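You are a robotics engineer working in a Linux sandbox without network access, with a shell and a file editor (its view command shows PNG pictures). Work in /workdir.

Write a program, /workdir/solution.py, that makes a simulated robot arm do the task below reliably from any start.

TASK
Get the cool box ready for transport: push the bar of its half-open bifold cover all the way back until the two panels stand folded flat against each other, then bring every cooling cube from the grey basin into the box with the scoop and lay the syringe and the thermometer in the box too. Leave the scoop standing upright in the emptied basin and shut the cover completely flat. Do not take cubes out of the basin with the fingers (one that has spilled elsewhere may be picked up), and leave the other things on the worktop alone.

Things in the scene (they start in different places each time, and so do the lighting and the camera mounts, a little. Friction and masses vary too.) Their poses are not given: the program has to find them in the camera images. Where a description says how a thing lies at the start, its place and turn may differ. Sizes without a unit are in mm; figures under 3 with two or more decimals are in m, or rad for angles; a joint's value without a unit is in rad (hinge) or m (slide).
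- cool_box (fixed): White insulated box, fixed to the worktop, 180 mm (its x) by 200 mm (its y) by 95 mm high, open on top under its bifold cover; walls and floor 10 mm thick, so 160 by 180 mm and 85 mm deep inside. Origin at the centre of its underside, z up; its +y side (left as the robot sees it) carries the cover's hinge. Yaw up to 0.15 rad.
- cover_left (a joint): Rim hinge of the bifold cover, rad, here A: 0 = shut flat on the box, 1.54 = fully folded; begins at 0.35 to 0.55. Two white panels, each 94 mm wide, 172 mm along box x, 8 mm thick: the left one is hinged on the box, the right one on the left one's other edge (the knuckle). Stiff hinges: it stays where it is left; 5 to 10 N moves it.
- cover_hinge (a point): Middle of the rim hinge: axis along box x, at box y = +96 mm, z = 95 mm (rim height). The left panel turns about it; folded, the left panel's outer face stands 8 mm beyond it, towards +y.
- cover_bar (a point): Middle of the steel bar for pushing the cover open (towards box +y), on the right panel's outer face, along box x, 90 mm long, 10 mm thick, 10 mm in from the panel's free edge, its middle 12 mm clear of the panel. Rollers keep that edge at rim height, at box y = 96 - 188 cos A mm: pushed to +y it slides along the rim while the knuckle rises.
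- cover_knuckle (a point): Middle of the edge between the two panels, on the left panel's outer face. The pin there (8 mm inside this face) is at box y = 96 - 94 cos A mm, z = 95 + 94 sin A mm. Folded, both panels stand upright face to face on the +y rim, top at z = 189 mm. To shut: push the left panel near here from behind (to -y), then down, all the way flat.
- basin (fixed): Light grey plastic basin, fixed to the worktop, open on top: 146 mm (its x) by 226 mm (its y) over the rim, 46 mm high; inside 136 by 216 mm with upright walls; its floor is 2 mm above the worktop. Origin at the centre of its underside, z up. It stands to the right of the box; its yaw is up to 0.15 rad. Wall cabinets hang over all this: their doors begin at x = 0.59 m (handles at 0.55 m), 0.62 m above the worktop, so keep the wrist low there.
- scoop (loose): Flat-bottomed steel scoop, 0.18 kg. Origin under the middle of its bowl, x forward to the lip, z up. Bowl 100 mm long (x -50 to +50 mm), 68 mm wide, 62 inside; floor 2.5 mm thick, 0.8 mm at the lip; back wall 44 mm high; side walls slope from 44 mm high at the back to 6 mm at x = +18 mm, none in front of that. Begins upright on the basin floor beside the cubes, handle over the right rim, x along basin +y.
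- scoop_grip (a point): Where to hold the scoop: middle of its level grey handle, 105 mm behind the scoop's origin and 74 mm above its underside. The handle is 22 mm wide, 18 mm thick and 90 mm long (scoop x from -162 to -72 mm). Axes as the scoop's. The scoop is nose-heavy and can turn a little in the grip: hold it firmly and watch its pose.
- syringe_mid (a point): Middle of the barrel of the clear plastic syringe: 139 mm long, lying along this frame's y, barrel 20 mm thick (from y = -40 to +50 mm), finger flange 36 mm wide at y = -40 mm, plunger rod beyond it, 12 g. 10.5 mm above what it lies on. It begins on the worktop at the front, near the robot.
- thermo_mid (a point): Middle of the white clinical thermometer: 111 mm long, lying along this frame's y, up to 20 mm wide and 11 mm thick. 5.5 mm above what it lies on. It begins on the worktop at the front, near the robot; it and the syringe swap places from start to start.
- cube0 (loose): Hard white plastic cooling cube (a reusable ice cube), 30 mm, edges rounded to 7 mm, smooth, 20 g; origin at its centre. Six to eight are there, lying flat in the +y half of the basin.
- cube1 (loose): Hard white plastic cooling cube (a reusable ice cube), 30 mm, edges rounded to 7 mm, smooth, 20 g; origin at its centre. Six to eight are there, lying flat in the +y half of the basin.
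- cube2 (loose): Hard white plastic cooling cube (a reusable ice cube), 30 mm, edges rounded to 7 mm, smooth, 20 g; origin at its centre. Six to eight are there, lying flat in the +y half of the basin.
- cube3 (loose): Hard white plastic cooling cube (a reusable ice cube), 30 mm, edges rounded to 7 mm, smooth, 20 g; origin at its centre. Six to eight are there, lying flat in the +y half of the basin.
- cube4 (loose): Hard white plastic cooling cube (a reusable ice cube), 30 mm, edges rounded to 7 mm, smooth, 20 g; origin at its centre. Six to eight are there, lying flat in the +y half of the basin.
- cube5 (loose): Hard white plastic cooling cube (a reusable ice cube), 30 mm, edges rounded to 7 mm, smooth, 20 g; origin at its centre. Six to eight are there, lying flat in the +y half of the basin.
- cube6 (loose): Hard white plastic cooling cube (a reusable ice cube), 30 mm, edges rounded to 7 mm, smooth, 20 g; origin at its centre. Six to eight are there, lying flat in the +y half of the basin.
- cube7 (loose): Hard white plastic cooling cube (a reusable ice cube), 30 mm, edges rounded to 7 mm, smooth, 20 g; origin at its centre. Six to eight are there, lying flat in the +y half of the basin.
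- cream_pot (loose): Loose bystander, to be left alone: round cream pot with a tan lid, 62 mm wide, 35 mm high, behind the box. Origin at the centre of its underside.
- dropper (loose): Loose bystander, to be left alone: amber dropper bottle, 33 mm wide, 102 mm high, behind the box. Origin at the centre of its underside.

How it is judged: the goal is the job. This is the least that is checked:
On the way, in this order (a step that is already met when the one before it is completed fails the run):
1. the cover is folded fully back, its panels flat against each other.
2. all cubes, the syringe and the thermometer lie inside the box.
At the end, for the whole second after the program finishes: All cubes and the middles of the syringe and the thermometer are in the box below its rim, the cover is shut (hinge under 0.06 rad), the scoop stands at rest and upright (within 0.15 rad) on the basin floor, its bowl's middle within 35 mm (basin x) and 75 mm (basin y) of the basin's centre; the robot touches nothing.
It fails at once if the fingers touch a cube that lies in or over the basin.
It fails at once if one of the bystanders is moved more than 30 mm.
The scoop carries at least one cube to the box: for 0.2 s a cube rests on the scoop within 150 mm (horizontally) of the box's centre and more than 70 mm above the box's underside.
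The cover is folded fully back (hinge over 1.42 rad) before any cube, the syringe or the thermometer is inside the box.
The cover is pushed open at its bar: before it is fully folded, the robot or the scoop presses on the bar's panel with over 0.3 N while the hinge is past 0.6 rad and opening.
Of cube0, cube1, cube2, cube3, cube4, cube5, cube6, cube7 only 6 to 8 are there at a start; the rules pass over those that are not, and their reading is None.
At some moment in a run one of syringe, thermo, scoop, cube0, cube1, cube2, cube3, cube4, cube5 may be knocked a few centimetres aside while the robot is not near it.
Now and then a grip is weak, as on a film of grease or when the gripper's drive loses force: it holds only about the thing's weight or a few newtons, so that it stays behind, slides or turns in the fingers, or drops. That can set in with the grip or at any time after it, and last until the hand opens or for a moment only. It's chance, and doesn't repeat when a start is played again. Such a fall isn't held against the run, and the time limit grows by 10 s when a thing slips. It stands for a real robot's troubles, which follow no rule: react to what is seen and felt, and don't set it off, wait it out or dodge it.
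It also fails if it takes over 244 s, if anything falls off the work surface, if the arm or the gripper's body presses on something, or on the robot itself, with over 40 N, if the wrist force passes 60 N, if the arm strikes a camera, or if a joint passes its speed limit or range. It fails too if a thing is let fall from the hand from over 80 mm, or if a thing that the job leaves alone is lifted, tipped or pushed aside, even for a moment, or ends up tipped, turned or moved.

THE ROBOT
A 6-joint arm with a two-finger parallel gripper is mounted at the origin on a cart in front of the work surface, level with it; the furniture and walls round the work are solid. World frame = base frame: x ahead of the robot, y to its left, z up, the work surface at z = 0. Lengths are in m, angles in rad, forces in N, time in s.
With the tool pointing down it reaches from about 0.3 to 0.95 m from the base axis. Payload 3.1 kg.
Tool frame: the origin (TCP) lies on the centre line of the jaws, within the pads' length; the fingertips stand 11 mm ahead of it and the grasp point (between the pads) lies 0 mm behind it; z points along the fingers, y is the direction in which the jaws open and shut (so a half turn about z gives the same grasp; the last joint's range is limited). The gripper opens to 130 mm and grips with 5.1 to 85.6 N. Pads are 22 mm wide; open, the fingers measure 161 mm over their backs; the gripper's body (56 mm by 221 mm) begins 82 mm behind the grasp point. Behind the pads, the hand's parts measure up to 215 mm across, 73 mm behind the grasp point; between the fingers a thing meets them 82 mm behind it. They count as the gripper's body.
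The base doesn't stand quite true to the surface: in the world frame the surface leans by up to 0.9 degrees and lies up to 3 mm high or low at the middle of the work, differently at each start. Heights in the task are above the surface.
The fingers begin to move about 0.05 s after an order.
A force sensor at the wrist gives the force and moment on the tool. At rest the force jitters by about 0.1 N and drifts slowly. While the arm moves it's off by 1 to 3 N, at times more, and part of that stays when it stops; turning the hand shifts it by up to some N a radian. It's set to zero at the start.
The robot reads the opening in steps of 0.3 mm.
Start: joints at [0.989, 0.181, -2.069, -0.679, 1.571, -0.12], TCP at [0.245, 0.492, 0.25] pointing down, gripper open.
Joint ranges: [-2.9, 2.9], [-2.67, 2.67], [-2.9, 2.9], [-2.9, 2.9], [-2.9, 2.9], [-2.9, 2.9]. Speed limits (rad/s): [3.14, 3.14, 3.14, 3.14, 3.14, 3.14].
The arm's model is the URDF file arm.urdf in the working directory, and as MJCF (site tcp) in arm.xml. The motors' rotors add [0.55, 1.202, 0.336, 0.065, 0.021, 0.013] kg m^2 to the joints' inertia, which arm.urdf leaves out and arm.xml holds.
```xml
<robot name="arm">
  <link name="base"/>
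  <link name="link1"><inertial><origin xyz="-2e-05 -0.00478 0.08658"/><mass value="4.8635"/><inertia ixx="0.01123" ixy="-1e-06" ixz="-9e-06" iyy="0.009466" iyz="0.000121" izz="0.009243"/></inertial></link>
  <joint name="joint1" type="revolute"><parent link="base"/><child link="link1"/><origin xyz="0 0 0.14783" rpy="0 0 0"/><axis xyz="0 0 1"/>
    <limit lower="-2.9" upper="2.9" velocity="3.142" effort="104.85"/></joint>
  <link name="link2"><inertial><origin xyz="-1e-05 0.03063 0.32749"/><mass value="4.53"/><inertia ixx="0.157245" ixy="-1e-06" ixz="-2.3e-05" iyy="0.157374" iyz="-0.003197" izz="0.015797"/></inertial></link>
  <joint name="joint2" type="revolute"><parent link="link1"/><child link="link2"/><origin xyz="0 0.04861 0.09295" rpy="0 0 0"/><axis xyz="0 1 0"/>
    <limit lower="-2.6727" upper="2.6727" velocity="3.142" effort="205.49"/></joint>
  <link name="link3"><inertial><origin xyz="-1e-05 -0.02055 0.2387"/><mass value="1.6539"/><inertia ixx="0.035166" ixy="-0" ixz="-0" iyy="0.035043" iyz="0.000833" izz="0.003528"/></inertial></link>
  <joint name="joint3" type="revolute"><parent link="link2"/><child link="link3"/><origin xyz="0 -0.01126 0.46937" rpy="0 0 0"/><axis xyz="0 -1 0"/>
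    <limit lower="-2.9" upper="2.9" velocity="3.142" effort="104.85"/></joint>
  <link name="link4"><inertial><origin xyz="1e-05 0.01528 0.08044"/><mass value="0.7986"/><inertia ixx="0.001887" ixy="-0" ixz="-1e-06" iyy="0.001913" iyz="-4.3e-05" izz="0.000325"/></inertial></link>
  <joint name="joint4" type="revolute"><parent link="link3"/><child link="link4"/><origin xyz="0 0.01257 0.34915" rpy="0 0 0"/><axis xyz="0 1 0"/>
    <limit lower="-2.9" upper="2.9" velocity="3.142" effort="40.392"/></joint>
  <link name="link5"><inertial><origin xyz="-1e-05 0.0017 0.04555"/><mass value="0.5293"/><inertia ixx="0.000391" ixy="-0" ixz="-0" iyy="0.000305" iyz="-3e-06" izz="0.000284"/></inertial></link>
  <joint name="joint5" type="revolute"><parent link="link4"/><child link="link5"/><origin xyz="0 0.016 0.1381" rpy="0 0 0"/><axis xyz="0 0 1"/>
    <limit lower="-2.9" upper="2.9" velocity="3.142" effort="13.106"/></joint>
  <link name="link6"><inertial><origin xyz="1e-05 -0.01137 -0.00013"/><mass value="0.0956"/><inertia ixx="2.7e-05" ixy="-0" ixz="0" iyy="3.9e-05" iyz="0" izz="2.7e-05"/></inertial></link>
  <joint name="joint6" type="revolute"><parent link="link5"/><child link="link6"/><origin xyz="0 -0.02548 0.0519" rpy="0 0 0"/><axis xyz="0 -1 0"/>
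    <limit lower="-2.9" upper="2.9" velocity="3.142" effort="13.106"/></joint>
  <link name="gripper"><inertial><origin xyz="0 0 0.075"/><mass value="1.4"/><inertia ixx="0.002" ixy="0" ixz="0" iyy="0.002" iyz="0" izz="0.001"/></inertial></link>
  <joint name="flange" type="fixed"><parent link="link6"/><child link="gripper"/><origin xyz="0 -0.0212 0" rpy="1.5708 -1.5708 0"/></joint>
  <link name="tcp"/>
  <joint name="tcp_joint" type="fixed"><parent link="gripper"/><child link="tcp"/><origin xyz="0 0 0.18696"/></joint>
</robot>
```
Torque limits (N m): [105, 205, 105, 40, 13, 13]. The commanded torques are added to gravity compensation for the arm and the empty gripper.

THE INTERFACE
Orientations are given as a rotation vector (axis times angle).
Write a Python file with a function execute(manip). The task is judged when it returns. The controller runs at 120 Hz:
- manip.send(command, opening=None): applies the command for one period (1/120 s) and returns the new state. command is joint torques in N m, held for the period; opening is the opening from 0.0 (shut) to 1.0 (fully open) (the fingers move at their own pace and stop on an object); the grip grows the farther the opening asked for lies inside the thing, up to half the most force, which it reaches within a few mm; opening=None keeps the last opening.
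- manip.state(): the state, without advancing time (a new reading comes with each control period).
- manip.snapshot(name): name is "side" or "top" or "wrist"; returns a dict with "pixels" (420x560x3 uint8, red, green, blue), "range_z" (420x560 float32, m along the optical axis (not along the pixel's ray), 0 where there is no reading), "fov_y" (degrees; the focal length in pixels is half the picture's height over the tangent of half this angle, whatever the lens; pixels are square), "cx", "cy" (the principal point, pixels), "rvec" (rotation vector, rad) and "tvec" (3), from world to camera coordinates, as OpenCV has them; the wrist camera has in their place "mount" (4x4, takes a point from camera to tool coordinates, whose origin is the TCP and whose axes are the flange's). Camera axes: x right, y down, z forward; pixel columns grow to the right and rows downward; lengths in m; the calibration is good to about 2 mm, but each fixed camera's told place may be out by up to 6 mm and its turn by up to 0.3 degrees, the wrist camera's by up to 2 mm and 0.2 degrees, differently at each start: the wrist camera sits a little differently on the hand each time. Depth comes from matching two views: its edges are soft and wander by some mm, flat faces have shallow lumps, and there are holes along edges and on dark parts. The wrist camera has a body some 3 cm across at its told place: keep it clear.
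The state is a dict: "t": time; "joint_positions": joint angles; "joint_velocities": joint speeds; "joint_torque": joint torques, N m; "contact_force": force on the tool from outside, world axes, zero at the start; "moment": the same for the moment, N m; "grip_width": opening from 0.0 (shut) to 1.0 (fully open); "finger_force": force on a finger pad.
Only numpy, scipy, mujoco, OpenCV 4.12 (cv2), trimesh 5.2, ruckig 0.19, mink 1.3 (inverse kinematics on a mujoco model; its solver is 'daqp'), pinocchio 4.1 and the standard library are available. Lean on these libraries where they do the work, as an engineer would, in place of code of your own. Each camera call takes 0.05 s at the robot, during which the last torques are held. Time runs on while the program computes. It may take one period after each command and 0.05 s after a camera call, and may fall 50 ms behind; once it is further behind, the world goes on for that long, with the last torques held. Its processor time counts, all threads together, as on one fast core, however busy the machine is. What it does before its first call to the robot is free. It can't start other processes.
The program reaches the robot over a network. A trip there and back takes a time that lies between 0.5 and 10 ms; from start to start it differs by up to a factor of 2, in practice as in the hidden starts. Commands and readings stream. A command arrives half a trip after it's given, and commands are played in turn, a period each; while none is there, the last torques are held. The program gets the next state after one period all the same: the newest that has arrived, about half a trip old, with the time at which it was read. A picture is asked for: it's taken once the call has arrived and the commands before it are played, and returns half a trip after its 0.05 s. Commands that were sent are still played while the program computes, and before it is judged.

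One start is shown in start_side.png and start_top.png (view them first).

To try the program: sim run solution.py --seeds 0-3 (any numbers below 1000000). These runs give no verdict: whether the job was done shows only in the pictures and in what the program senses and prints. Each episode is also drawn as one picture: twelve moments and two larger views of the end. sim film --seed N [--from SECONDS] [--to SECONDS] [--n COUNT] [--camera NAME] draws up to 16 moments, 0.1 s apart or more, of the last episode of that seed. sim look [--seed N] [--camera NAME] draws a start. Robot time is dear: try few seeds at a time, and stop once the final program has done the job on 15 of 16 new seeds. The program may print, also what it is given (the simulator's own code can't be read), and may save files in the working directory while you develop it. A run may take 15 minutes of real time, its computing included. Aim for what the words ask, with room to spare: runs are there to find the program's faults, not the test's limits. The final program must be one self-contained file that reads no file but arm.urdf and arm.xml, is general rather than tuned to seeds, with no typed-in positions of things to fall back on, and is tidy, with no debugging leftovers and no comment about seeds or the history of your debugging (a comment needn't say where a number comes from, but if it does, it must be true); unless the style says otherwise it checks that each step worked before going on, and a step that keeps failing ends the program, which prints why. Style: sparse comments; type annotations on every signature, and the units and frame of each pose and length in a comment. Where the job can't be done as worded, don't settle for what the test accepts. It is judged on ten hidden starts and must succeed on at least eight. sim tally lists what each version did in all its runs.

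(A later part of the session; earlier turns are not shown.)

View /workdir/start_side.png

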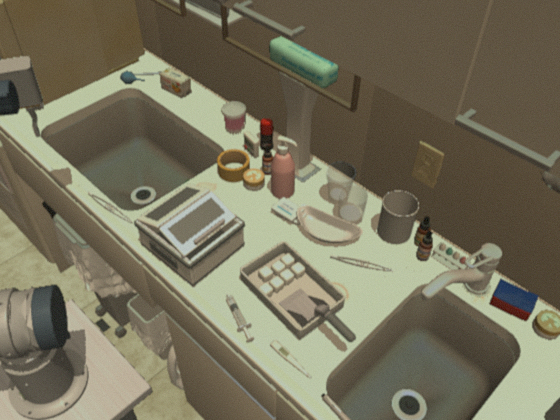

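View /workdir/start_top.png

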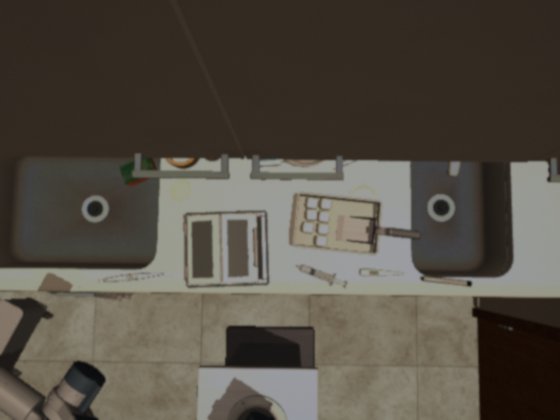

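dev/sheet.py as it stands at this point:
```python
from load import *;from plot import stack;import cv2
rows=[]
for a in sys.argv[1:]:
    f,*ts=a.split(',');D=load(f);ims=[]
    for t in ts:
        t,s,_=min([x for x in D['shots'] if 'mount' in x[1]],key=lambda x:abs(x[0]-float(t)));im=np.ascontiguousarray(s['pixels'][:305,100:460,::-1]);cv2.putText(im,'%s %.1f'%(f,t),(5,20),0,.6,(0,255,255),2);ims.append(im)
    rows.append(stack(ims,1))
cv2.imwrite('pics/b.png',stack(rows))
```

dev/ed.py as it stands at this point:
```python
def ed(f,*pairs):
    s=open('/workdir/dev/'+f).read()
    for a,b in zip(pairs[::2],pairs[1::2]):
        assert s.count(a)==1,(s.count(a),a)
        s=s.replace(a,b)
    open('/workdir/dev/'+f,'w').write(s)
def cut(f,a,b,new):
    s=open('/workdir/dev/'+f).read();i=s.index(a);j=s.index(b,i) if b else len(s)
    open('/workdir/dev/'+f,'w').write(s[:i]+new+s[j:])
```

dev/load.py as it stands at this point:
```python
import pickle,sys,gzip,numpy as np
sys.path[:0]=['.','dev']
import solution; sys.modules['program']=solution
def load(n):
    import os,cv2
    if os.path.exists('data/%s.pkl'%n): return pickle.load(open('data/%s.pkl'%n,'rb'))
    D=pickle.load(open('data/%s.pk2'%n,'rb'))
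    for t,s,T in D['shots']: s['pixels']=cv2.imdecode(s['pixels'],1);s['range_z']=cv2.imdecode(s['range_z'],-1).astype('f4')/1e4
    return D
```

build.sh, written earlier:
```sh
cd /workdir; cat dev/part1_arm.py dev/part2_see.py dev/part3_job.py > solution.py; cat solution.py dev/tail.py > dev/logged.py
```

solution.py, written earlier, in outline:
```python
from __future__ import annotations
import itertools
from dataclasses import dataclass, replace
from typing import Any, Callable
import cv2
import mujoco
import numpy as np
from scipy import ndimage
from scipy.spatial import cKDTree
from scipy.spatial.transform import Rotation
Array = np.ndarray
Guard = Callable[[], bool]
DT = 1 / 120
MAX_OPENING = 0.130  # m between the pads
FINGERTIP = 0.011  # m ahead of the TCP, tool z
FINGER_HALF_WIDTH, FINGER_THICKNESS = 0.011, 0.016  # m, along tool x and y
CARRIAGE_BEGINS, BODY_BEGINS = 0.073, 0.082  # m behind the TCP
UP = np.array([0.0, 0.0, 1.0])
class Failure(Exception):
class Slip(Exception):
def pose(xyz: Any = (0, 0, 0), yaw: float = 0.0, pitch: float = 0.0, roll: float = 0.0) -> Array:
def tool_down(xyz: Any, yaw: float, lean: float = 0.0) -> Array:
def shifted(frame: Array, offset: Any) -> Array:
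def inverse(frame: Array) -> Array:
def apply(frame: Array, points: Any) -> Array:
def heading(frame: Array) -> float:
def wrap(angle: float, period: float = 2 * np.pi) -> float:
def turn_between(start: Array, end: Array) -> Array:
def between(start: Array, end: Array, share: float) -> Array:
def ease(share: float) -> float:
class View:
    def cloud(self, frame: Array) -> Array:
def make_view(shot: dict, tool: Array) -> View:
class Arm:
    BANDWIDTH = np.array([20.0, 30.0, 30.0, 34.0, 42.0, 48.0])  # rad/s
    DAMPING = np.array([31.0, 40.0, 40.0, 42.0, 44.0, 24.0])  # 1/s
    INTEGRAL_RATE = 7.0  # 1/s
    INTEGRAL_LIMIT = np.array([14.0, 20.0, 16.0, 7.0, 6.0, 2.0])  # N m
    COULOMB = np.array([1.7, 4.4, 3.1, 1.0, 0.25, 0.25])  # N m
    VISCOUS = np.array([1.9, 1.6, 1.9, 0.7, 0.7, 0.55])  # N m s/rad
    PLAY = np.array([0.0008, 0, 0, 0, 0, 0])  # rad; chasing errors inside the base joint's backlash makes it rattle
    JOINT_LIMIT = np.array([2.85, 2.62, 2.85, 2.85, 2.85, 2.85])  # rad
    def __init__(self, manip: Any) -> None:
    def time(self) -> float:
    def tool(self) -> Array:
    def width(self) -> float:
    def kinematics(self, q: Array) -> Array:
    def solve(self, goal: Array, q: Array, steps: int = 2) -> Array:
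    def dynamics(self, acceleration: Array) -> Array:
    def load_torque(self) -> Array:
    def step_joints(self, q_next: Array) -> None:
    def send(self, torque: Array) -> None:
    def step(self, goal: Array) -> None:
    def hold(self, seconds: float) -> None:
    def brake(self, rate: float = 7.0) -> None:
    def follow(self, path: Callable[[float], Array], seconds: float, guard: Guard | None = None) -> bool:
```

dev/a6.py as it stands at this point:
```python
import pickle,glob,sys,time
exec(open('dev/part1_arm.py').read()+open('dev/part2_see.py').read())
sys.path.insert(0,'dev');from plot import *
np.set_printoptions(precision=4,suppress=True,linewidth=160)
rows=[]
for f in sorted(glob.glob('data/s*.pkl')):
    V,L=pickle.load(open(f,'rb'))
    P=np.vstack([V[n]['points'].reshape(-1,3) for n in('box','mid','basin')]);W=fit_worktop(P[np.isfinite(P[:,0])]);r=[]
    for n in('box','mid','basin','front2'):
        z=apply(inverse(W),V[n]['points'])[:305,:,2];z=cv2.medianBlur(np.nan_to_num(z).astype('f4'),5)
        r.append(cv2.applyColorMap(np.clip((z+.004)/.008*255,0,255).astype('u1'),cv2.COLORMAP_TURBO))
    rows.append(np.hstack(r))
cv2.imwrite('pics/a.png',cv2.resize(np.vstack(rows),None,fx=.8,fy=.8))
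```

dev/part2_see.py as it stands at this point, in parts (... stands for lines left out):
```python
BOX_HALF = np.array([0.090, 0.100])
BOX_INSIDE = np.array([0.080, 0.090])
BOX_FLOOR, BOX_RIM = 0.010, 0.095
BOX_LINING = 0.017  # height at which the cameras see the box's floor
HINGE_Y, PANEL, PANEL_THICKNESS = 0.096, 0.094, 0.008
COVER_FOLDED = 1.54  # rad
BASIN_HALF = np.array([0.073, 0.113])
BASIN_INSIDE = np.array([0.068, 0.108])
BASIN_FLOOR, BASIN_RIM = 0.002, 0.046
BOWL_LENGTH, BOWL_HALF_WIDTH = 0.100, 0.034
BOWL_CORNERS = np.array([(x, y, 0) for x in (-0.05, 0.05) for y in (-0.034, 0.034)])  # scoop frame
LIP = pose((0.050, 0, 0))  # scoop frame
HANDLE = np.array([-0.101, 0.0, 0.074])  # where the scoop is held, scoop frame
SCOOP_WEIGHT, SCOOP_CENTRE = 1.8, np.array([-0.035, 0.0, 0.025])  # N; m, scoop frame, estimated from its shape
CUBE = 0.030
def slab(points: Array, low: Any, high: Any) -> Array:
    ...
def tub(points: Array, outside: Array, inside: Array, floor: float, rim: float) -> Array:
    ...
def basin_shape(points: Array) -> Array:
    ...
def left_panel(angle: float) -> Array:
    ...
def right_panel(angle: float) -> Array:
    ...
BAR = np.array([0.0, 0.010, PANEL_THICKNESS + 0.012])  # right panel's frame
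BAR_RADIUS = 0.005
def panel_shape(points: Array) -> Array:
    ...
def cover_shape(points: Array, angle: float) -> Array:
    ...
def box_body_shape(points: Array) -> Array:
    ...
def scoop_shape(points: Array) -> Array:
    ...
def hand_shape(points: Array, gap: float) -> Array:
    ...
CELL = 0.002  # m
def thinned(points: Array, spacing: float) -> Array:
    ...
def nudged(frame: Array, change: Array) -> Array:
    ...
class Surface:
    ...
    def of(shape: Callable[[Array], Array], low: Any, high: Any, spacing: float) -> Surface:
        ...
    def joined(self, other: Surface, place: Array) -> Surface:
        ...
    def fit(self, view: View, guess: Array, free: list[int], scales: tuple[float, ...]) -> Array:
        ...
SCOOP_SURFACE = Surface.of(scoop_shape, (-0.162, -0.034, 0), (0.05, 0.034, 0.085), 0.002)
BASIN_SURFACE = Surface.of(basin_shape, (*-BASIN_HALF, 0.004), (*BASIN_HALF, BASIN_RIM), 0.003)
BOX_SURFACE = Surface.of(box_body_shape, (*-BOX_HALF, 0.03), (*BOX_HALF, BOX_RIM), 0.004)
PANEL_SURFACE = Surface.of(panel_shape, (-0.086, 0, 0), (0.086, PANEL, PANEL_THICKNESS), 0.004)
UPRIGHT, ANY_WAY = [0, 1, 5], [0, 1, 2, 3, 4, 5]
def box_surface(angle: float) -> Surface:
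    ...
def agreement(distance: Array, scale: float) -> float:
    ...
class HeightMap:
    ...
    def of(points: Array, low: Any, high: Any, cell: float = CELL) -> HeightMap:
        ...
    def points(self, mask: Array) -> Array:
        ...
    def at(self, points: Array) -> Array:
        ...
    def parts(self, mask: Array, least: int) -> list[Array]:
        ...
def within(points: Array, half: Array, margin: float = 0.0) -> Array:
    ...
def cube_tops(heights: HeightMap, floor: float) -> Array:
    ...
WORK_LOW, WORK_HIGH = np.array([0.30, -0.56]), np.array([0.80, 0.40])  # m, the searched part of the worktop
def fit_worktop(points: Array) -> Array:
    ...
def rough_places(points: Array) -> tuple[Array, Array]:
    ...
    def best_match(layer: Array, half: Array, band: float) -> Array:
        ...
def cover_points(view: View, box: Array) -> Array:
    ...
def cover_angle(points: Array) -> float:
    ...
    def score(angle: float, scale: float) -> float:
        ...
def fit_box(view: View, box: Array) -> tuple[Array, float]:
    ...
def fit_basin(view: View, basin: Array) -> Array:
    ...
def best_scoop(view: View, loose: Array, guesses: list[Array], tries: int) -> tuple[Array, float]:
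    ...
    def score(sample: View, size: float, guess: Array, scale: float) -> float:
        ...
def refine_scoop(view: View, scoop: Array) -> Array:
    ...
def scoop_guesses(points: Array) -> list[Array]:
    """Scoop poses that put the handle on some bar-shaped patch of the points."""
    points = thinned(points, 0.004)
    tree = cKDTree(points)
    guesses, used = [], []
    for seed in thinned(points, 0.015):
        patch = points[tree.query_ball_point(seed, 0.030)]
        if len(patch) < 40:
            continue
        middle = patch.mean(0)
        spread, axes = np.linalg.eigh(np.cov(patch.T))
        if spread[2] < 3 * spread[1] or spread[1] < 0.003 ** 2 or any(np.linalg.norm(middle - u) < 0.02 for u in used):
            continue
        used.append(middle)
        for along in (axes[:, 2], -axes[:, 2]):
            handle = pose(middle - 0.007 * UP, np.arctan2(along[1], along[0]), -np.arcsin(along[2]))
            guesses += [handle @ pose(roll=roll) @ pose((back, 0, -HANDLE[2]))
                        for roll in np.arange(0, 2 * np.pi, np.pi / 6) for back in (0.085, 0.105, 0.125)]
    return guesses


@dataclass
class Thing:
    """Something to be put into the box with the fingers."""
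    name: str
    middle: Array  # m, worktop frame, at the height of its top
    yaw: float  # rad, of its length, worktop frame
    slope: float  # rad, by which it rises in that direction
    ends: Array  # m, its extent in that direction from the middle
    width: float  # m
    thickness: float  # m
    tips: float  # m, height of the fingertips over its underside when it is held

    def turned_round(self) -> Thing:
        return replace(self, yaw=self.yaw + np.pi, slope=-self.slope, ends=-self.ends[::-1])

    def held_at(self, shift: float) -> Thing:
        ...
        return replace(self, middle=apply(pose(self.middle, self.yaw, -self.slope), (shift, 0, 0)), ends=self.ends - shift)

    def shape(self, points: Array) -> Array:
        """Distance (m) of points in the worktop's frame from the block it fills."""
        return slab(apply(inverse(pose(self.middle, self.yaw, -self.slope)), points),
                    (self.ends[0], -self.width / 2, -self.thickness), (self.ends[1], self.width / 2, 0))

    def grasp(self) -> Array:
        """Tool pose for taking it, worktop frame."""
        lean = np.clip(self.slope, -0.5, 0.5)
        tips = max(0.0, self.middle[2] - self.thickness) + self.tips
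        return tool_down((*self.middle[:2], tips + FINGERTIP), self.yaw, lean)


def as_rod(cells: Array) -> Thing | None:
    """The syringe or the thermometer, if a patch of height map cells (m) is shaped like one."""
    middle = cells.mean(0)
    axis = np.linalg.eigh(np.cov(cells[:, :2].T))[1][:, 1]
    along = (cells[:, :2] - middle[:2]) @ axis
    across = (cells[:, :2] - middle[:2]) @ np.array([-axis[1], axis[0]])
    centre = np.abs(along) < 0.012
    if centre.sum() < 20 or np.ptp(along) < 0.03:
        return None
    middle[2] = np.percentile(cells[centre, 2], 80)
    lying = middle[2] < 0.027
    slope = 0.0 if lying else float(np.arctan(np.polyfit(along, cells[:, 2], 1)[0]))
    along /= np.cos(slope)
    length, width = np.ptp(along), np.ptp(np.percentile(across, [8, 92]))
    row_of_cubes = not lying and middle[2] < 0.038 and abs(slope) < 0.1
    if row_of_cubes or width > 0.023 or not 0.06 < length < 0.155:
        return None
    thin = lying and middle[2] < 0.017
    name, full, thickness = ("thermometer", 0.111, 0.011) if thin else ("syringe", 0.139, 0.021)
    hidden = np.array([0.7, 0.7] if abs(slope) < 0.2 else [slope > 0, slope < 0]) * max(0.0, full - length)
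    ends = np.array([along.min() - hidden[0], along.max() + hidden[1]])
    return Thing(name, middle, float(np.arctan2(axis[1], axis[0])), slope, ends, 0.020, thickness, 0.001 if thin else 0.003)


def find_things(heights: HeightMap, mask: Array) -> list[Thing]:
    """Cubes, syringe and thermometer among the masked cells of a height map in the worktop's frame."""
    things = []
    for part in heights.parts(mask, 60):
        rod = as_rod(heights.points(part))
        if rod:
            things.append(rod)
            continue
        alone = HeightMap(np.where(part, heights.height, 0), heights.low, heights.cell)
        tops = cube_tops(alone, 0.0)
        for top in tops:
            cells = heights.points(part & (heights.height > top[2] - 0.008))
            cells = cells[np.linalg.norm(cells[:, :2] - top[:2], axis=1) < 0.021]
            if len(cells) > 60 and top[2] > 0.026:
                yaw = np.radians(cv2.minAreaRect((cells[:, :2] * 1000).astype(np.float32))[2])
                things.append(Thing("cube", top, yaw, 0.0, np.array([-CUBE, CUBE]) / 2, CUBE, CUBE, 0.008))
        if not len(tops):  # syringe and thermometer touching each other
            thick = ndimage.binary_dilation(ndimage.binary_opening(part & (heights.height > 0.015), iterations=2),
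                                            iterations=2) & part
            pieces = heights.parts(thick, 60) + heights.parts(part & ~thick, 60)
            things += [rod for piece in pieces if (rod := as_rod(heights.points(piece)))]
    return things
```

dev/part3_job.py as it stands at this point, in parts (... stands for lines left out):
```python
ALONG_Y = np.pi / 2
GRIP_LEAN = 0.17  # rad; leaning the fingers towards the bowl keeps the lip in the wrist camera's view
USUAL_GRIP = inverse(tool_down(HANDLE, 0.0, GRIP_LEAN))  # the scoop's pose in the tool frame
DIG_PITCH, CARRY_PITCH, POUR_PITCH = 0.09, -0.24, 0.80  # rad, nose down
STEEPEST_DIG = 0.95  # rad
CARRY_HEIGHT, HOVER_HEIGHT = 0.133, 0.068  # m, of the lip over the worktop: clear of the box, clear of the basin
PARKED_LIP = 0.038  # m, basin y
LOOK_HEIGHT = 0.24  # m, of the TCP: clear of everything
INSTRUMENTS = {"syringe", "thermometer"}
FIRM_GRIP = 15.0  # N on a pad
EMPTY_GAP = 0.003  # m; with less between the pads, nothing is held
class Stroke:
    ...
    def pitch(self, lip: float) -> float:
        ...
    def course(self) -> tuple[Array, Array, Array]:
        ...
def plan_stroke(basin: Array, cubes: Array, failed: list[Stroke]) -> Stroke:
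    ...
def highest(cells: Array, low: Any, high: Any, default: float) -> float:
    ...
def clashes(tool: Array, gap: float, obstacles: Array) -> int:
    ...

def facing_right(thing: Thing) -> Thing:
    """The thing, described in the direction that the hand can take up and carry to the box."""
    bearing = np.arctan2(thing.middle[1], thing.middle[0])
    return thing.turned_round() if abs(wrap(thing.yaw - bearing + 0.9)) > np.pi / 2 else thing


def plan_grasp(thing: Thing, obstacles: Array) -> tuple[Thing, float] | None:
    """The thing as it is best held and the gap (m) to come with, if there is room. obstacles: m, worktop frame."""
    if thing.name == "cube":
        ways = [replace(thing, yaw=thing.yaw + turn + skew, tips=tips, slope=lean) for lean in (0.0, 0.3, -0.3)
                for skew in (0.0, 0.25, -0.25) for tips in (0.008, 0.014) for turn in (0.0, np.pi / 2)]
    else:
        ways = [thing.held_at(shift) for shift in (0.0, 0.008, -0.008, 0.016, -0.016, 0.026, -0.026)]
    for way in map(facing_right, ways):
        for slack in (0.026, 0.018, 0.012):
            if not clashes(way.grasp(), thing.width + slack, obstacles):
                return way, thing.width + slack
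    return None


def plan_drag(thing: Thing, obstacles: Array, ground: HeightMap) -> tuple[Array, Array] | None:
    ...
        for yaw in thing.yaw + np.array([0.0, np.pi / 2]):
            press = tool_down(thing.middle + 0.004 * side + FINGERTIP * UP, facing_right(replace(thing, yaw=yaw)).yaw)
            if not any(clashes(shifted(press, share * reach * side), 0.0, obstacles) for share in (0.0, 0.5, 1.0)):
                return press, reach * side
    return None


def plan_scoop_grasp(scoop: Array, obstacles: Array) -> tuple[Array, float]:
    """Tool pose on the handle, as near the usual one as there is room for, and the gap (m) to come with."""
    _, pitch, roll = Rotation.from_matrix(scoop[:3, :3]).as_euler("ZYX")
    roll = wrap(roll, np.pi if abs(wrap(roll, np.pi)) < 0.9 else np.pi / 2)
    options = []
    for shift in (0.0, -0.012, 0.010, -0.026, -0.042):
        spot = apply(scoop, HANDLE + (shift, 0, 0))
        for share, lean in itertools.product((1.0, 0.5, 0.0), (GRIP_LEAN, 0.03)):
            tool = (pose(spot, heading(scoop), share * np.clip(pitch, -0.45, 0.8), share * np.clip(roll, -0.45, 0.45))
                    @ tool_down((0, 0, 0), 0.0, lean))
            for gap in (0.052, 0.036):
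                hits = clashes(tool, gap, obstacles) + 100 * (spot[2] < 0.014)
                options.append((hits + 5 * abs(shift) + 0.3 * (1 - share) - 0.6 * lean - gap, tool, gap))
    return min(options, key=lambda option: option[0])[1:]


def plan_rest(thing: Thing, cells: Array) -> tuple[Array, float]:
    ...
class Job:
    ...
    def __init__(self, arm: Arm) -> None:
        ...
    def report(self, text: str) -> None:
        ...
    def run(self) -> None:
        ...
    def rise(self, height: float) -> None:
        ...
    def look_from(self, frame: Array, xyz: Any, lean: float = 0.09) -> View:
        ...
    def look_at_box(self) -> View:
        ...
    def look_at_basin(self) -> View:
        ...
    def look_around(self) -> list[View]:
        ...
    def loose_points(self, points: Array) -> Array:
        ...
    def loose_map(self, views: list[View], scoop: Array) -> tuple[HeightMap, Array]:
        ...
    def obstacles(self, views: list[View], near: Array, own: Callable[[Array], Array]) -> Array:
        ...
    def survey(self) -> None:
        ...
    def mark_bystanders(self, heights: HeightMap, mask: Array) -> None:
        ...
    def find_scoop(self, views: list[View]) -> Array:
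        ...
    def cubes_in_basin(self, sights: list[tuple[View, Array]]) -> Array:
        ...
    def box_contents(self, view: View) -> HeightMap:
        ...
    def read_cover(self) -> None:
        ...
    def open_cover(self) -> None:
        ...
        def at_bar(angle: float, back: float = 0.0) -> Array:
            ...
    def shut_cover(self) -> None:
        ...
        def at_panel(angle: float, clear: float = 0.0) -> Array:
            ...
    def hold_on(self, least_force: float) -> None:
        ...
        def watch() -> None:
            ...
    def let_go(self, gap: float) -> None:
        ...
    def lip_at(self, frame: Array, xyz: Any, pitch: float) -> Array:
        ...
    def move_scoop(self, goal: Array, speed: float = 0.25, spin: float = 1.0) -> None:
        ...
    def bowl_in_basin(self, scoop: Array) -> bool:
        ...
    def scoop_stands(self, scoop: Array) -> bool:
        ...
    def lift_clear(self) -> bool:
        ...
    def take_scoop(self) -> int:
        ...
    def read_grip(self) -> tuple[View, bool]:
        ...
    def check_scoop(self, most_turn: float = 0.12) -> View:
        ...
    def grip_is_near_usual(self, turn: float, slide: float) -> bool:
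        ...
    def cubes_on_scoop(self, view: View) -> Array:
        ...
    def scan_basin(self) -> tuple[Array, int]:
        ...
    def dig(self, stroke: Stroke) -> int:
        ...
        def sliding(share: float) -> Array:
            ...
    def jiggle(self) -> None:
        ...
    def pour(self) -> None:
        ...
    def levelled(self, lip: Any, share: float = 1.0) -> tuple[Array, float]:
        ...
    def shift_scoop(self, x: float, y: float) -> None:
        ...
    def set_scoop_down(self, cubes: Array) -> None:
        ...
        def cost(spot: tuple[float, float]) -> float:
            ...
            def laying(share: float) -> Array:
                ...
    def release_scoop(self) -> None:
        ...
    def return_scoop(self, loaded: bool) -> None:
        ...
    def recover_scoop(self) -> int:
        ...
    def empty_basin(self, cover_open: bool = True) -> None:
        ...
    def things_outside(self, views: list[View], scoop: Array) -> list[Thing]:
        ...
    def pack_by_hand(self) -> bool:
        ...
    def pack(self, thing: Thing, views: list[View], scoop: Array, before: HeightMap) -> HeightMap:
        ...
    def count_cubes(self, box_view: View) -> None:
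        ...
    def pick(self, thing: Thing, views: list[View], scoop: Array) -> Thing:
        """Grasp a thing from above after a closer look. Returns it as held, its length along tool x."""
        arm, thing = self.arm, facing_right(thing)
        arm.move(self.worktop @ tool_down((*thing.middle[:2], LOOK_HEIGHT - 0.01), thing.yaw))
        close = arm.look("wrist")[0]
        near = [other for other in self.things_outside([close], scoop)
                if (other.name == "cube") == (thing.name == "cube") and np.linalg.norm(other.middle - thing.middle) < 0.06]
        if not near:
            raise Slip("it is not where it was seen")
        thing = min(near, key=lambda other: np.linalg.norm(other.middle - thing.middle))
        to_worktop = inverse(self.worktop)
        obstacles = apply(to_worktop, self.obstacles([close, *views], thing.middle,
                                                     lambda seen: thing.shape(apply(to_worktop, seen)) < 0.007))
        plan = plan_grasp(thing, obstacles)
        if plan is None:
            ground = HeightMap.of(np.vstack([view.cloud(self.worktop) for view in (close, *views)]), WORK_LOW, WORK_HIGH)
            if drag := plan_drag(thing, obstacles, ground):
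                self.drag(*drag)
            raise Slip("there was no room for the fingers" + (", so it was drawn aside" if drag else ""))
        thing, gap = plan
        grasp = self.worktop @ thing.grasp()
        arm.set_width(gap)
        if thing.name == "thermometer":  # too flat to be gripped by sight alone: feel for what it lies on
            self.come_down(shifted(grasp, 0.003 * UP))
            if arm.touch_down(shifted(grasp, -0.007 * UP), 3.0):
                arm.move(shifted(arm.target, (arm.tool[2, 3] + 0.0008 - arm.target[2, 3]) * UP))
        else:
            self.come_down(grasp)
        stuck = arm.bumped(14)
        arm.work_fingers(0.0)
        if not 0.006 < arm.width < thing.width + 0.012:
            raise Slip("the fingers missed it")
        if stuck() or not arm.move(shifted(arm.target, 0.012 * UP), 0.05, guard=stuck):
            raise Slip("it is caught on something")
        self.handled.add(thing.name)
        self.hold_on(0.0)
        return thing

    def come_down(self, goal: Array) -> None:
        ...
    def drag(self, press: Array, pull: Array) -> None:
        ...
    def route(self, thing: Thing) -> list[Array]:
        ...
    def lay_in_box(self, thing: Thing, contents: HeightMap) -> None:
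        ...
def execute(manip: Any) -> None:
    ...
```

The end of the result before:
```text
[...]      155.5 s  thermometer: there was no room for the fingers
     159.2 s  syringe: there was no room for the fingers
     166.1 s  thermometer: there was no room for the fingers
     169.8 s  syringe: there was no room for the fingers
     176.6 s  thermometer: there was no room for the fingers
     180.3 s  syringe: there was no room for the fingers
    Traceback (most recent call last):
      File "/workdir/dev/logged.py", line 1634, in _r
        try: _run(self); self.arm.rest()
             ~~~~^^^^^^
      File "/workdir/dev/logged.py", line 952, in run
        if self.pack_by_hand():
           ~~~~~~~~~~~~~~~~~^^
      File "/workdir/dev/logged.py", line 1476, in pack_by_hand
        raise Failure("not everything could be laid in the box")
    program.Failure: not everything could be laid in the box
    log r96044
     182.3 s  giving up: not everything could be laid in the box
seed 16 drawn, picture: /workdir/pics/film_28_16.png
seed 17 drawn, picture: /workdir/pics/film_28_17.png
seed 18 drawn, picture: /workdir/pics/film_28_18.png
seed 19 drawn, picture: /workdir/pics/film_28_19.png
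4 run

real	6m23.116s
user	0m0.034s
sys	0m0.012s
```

```bash
cd /workdir; python dev/sheet.py r52119,56,57.2,74,96.5,104.6 r52119,109.6,136,162,175,184 r96044,82,95,104,115,123.5 r96044,127,119,120,121,180; python dev/lg.py r96044 96 128 | cut -c1-250;python dev/sheet.py r52119,56,57.2,74,96.5,104.6 r52119,109.6,136,162,175,184 r96044,82,95,104,115,123.5 r96044,127,119,120,121,180
```

View /workdir/pics/b.png

```text
pick              97.9  104.5  [{'name': 'cube', 'middle': array([ 0.491, -0.033,  0.029]), 'yaw': np.float64(1.1760051989018607), 'slope': 0.0, 'ends': array([-0.015,  0.015]), 'width': 0.03, 'thickness': 0.03, 'tips': 0.008}]
lay_in_box       104.5  108.3  [{'name': 'cube', 'middle': array([ 0.493, -0.035,  0.028]), 'yaw': np.float64(4.331882649104675), 'slope': -0.0, 'ends': array([-0.015,  0.015]), 'width': 0.03, 'thickness': 0.03, 'tips': 0.014}]
pick             112.0  115.2  [{'name': 'cube', 'middle': array([ 0.483, -0.057,  0.027]), 'yaw': np.float64(1.2036224457220914), 'slope': 0.0, 'ends': array([-0.015,  0.015]), 'width': 0.03, 'thickness': 0.03, 'tips': 0.008}]
pick             121.6  123.9  [{'name': 'thermometer', 'middle': array([ 0.455, -0.028,  0.011]), 'yaw': 2.643965151118977, 'slope': 0.0, 'ends': array([-0.071,  0.048]), 'width': 0.02, 'thickness': 0.011, 'tips': 0.001}]
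pick             126.5  127.6  [{'name': 'syringe', 'middle': array([0.494, 0.069, 0.088]), 'yaw': -2.558904573584074, 'slope': 0.582003785707383, 'ends': array([-0.085,  0.054]), 'width': 0.02, 'thickness': 0.021, 'tips': 0.003}]
```

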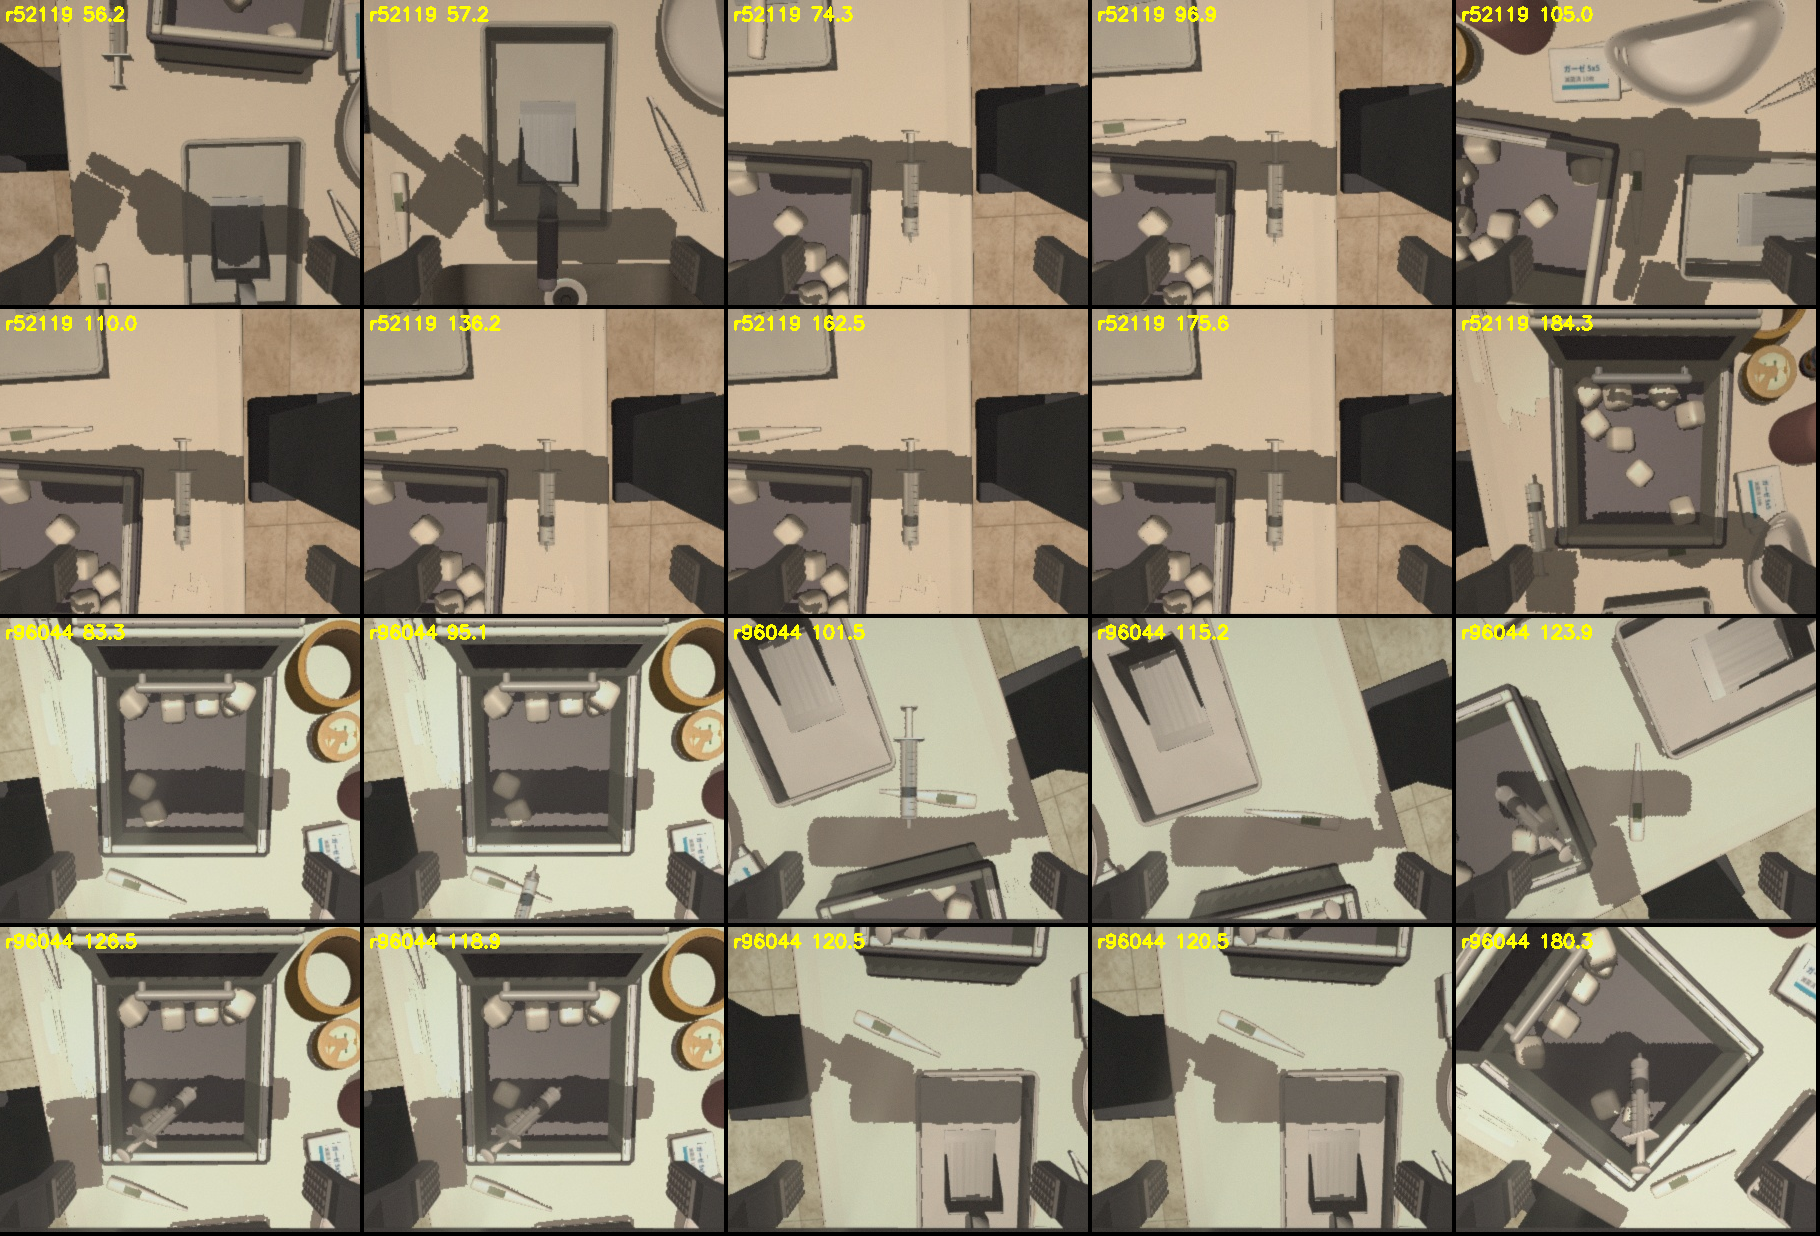

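```bash
cd /workdir/dev; python - <<'E'
from ed import *
ed('part2_see.py','''when it is held

''','''when it is held
    cant: float = 0.0  # rad, by which the hand is tilted about the thing's length to clear something beside it

''','slope=-self.slope, ends=-self.ends[::-1])','slope=-self.slope, cant=-self.cant, ends=-self.ends[::-1])',
'''    def grasp(self) -> Array:
        """Tool pose for taking it, worktop frame."""
        lean = np.clip(self.slope, -0.5, 0.5)
        tips = max(0.0, self.middle[2] - self.thickness) + self.tips
        return tool_down((*self.middle[:2], tips + FINGERTIP), self.yaw, lean)
''','''    def grasp(self, gap: float) -> Array:
        """Tool pose for taking it with the pads gap (m) apart, worktop frame."""
        lowest = 0.001 + abs(self.cant) * (gap / 2 + FINGER_THICKNESS / 2)
        tips = max(0.0, self.middle[2] - self.thickness) + max(self.tips, lowest)
        return tool_down((*self.middle[:2], tips + FINGERTIP), self.yaw, np.clip(self.slope, -0.5, 0.5)) @ pose(roll=self.cant)
''','''    row_of_cubes = not lying and middle[2] < 0.038 and abs(slope) < 0.1
    if row_of_cubes or width > 0.023 or''','''    if width > 0.021 or''')
cut('part2_see.py','        tops = cube_tops(alone','            thick =','''        cubes = [cube for top in cube_tops(alone, 0.0) if (cube := as_cube(heights.points(part), top))]
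        things += cubes
        if not cubes:  # syringe and thermometer touching each other
''')
ed('part2_see.py','''def find_things''','''def as_cube(cells: Array, top: Array) -> Thing | None:
    """A cube, if the height map cells (m) around a top (m) are shaped like one."""
    cells = cells[(np.linalg.norm(cells[:, :2] - top[:2], axis=1) < 0.021) & (cells[:, 2] > top[2] - 0.008)]
    if len(cells) < 60 or top[2] < 0.026:
        return None
    _, sides, degrees = cv2.minAreaRect((cells[:, :2] * 1000).astype(np.float32))
    if min(sides) < 21.5:
        return None
    return Thing("cube", top, np.radians(degrees), 0.0, np.array([-CUBE, CUBE]) / 2, CUBE, CUBE, 0.008)


def find_things''')
f='part3_job.py'
cut(f,'def plan_grasp','def plan_scoop_grasp','''def holds(thing: Thing) -> list[Thing]:
    """Ways to hold a thing, the best first. A thing gripped askew turns square as the pads close."""
    if thing.name == "cube":
        return [replace(thing, yaw=thing.yaw + turn + skew, tips=tips, slope=lean) for lean in (0.0, 0.3, -0.3)
                for skew in (0.0, 0.25, -0.25) for tips in (0.008, 0.014) for turn in (0.0, np.pi / 2)]
    flat = thing.name == "thermometer"
    shifts = [shift for shift in (0.0, 0.008, -0.008, 0.016, -0.016, 0.026, -0.026, 0.04, -0.04)
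              if thing.ends[0] + 0.028 < shift < thing.ends[1] - 0.028 and (abs(shift) < 0.03 or not flat)]
    ways = itertools.product(shifts or [0.0], (0.0, 0.25, -0.25), (0.0, 0.12, -0.12) if flat else (0.0, 0.12, -0.12, 0.24, -0.24),
                             (thing.tips,) if flat else (thing.tips, 0.006))
    return [replace(thing.held_at(shift), yaw=thing.yaw + skew, cant=cant, tips=tips)
            for shift, skew, cant, tips in sorted(ways, key=lambda way: abs(way[0]) + 0.16 * (abs(way[1]) + abs(way[2])) + 3 * way[3])]


def plan_grasp(thing: Thing, obstacles: Array) -> tuple[Thing, float] | None:
    """The thing as it is best held and the gap (m) to come with, if there is room. obstacles: m, worktop frame."""
    for way in map(facing_right, holds(thing)):
        skew = 0.0 if thing.name == "cube" else 0.024 * abs(np.sin(way.yaw - thing.yaw))
        gaps = thing.width + skew + np.array([0.010] if way.cant else [0.010, 0.018, 0.026])
        if not clashes(way.grasp(gaps[0]), gaps[0], obstacles):
            return way, max(gap for gap in gaps if not clashes(way.grasp(gap), gap, obstacles))
    return None


def plan_drag(thing: Thing, obstacles: Array, ground: HeightMap) -> tuple[Array, Array] | None:
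    """Tool pose with the shut fingertips on a hemmed-in thing, and a pull (m) that frees it; worktop frame."""
    sides = [pose(yaw=thing.yaw + turn)[:3, 0] for turn in np.arange(12) * np.pi / 6]
    gap = thing.width + 0.014
    for reach, side in itertools.product((0.015, 0.03, 0.05, 0.075, 0.1), sides):
        halfway, moved = (replace(thing, middle=thing.middle + share * reach * side) for share in (0.5, 1.0))
        on_worktop = np.nan_to_num(ground.at(moved.middle + 0.03 * np.array(sides)), nan=-1) > -0.006
        if np.count_nonzero(on_worktop) < 10 or max(np.count_nonzero(at.shape(obstacles) < 0) for at in (halfway, moved)) > 3:
            continue
        if all(clashes(facing_right(replace(moved, cant=cant)).grasp(gap), gap, obstacles) for cant in (0.0, 0.12, -0.12)):
            continue
        for turn, cant in itertools.product((0.0, np.pi / 2), (0.0, 0.2, -0.2)):
            press = (tool_down(thing.middle + 0.003 * side, facing_right(replace(thing, yaw=thing.yaw + turn)).yaw)
                     @ pose(roll=cant) @ pose((0, 0, -FINGERTIP)))
            if not any(clashes(shifted(press, share * reach * side), 0.0, obstacles) for share in (0.0, 0.5, 1.0)):
                return press, reach * side
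    return None


''')
ed(f,'self.worktop @ thing.grasp()','self.worktop @ thing.grasp(gap)','''        if thing.name == "thermometer":  # too flat''','''        if thing.name == "thermometer" and not thing.slope:  # too flat''')
E
cd ..; sh dev/build.sh; cat > dev/a14.py <<'E'
from load import *;from solution import *;import time
np.set_printoptions(precision=3,suppress=True,linewidth=160)
for f in sys.argv[1:]:
    D=load(f);j=Job(None);j.__dict__.update(D['job']);j.cover=1.54;W=[(t,s,T) for t,s,T in D['shots'] if 'mount' in s]
    vs=[make_view(*w[1:]) for w in W[:3]];j.cover=0.5;S=j.find_scoop(vs[2:]);print(f,'start',[(t.name,t.middle,round(t.yaw,2)) for t in j.things_outside(vs,S) if t.middle[2]<.05]);j.cover=1.54
    S=j.basin@pose((0,PARKED_LIP,BASIN_FLOOR),ALONG_Y)@inverse(LIP)
    for e in [e for e in D['ev'] if e[0]=='pick'][:7]:
        w=min([w for w in W if w[0]>e[1]+.1],key=lambda w:w[0]);v=make_view(*w[1:])
        for th in j.things_outside([v],S):
            if np.linalg.norm(th.middle-e[4][0]['middle'])>.07: continue
            t=time.time();tw=inverse(j.worktop);ob=apply(tw,j.obstacles([v],th.middle,lambda s:th.shape(apply(tw,s))<.007));p=plan_grasp(th,ob)
            d=None if p else plan_drag(th,ob,HeightMap.of(v.cloud(j.worktop),WORK_LOW,WORK_HIGH))
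            print('  %.0f'%w[0],th.name,apply(inverse(j.box)@j.worktop,th.middle),'slope %.2f'%th.slope,'->',p and (p[0].ends,round(wrap(p[0].yaw-th.yaw,np.pi),2),p[0].cant,p[0].tips,round(p[1],3)),d and d[1],'%.2fs'%(time.time()-t))
E
python dev/a14.py r52119 r96044 r15123 r77040 r19022 r6177 r81235
```

```text
r52119 start [('thermometer', array([ 0.379, -0.331,  0.011]), 1.62), ('syringe', array([0.42 , 0.006, 0.021]), 1.51)]
  60 thermometer [-0.137 -0.409  0.011] slope 0.00 -> (array([-0.047,  0.065]), 0.0, -0.0, 0.001, np.float64(0.046)) None 0.01s
  74 syringe [-0.139 -0.063  0.021] slope 0.00 -> (array([-0.07 ,  0.072]), 0.0, 0.12, 0.006, np.float64(0.03)) None 0.02s
  84 thermometer [ 0.039 -0.246  0.014] slope 0.00 -> (array([-0.046,  0.069]), 0.0, -0.0, 0.001, np.float64(0.046)) None 0.02s
  97 syringe [-0.138 -0.063  0.021] slope 0.00 -> (array([-0.068,  0.072]), 0.0, 0.12, 0.006, np.float64(0.03)) None 0.03s
  105 thermometer [ 0.041 -0.129  0.011] slope 0.00 -> None None 0.20s
  110 syringe [-0.139 -0.064  0.021] slope 0.00 -> (array([-0.07 ,  0.072]), 0.0, 0.12, 0.006, np.float64(0.03)) None 0.03s
  118 thermometer [ 0.041 -0.129  0.011] slope 0.00 -> None [ 0.066 -0.036 -0.   ] 0.18s
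r96044 start [('thermometer', array([ 0.418, -0.046,  0.011]), 1.74), ('syringe', array([ 0.39 , -0.238,  0.02 ]), 1.57)]
  73 thermometer [-0.091 -0.187  0.011] slope 0.00 -> (array([-0.048,  0.069]), 0.0, -0.0, 0.001, np.float64(0.046)) None 0.01s
  86 syringe [-0.093 -0.389  0.02 ] slope 0.00 -> (array([-0.067,  0.073]), 0.0, -0.0, 0.003, np.float64(0.046)) None 0.02s
  101 thermometer [-0.069 -0.161  0.011] slope 0.00 -> (array([-0.063,  0.065]), 0.0, 0.12, 0.001, np.float64(0.03)) None 0.02s
  101 syringe [-0.029 -0.199  0.026] slope 0.00 -> (array([-0.068,  0.084]), 0.0, -0.0, 0.006, np.float64(0.046)) None 0.02s
  115 thermometer [-0.058 -0.165  0.011] slope 0.00 -> (array([-0.063,  0.049]), 0.0, 0.12, 0.001, np.float64(0.03)) None 0.02s
  124 thermometer [-0.059 -0.163  0.011] slope 0.00 -> (array([-0.061,  0.05 ]), 0.0, 0.12, 0.001, np.float64(0.03)) None 0.02s
  128 syringe [-0.034 -0.063  0.088] slope 0.57 -> (array([-0.069,  0.07 ]), 0.0, 0.12, 0.003, np.float64(0.03)) None 0.05s
  134 thermometer [-0.059 -0.163  0.011] slope 0.00 -> (array([-0.063,  0.053]), 0.0, 0.12, 0.001, np.float64(0.03)) None 0.03s
r15123 start [('thermometer', array([ 0.516, -0.029,  0.011]), 1.93), ('syringe', array([ 0.373, -0.304,  0.02 ]), 1.59)]
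  77 cube [ 0.089 -0.14   0.031] slope 0.00 -> (array([-0.015,  0.015]), np.float64(-1.57), -0.0, 0.008, np.float64(0.056)) None 0.02s
  93 cube [ 0.111 -0.217  0.031] slope 0.00 -> (array([-0.015,  0.015]), np.float64(0.0), -0.0, 0.008, np.float64(0.056)) None 0.02s
  106 thermometer [-0.028 -0.182  0.011] slope 0.00 -> (array([-0.049,  0.068]), 0.0, -0.0, 0.001, np.float64(0.046)) None 0.02s
  121 syringe [-0.182 -0.452  0.02 ] slope 0.00 -> (array([-0.07 ,  0.072]), 0.0, -0.0, 0.003, np.float64(0.046)) None 0.02s
r77040 start [('thermometer', array([ 0.46 , -0.074,  0.011]), 1.56), ('syringe', array([ 0.405, -0.216,  0.021]), 1.76)]
  88 cube [ 0.188 -0.266  0.031] slope 0.00 -> (array([-0.015,  0.015]), np.float64(-1.57), -0.0, 0.008, np.float64(0.056)) None 0.02s
  88 syringe [ 0.23  -0.227  0.03 ] slope -0.01 -> (array([-0.082,  0.08 ]), 0.0, -0.0, 0.003, np.float64(0.046)) None 0.03s
  101 cube [-0.046 -0.24   0.031] slope 0.00 -> (array([-0.015,  0.015]), np.float64(0.0), 0.0, 0.008, np.float64(0.056)) None 0.02s
  101 thermometer [-0.016 -0.185  0.011] slope 0.00 -> (array([-0.047,  0.069]), 0.0, -0.0, 0.001, np.float64(0.046)) None 0.02s
  112 thermometer [-0.012 -0.187  0.011] slope 0.00 -> (array([-0.046,  0.07 ]), 0.0, -0.0, 0.001, np.float64(0.046)) None 0.02s
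  126 cube [-0.018 -0.281  0.031] slope 0.00 -> (array([-0.015,  0.015]), np.float64(0.0), 0.0, 0.008, np.float64(0.056)) None 0.02s
  126 syringe [-0.052 -0.333  0.02 ] slope 0.00 -> (array([-0.069,  0.072]), 0.0, -0.0, 0.003, np.float64(0.046)) None 0.02s
  144 cube [-0.019 -0.284  0.031] slope 0.00 -> (array([-0.015,  0.015]), np.float64(0.0), -0.0, 0.008, np.float64(0.056)) None 0.02s
r19022 start [('thermometer', array([ 0.427, -0.012,  0.011]), 2.01), ('syringe', array([ 0.425, -0.253,  0.02 ]), 1.78)]
  92 cube [ 0.074 -0.516  0.031] slope 0.00 -> None None 0.06s
  106 thermometer [-0.073 -0.175  0.012] slope 0.00 -> (array([-0.063,  0.053]), 0.0, -0.0, 0.001, np.float64(0.046)) None 0.02s
  121 syringe [-0.041 -0.413  0.021] slope 0.00 -> (array([-0.068,  0.072]), 0.0, -0.0, 0.003, np.float64(0.046)) None 0.02s
r6177 start [('thermometer', array([ 0.394, -0.238,  0.011]), 1.44), ('syringe', array([ 0.424, -0.006,  0.02 ]), 1.96)]
  62 thermometer [-0.145 -0.397  0.011] slope 0.00 -> (array([-0.047,  0.065]), 0.0, -0.0, 0.001, np.float64(0.046)) None 0.01s
  75 syringe [-0.115 -0.167  0.02 ] slope 0.00 -> (array([-0.069,  0.071]), 0.0, -0.0, 0.003, np.float64(0.046)) None 0.02s
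  91 thermometer [-0.041 -0.188  0.011] slope 0.00 -> (array([-0.045,  0.067]), 0.0, -0.0, 0.001, np.float64(0.046)) None 0.02s
r81235 start [('thermometer', array([ 0.421, -0.299,  0.011]), 1.24), ('syringe', array([ 0.414, -0.119,  0.021]), 1.57)]
  58 thermometer [-0.125 -0.327  0.011] slope 0.00 -> (array([-0.047,  0.07 ]), 0.0, -0.0, 0.001, np.float64(0.046)) None 0.01s
  71 syringe [-0.152 -0.143  0.02 ] slope 0.00 -> (array([-0.066,  0.077]), 0.0, -0.0, 0.003, np.float64(0.046)) None 0.02s
  87 thermometer [-0.112 -0.216  0.011] slope 0.00 -> (array([-0.047,  0.067]), 0.0, -0.0, 0.001, np.float64(0.046)) None 0.02s
```

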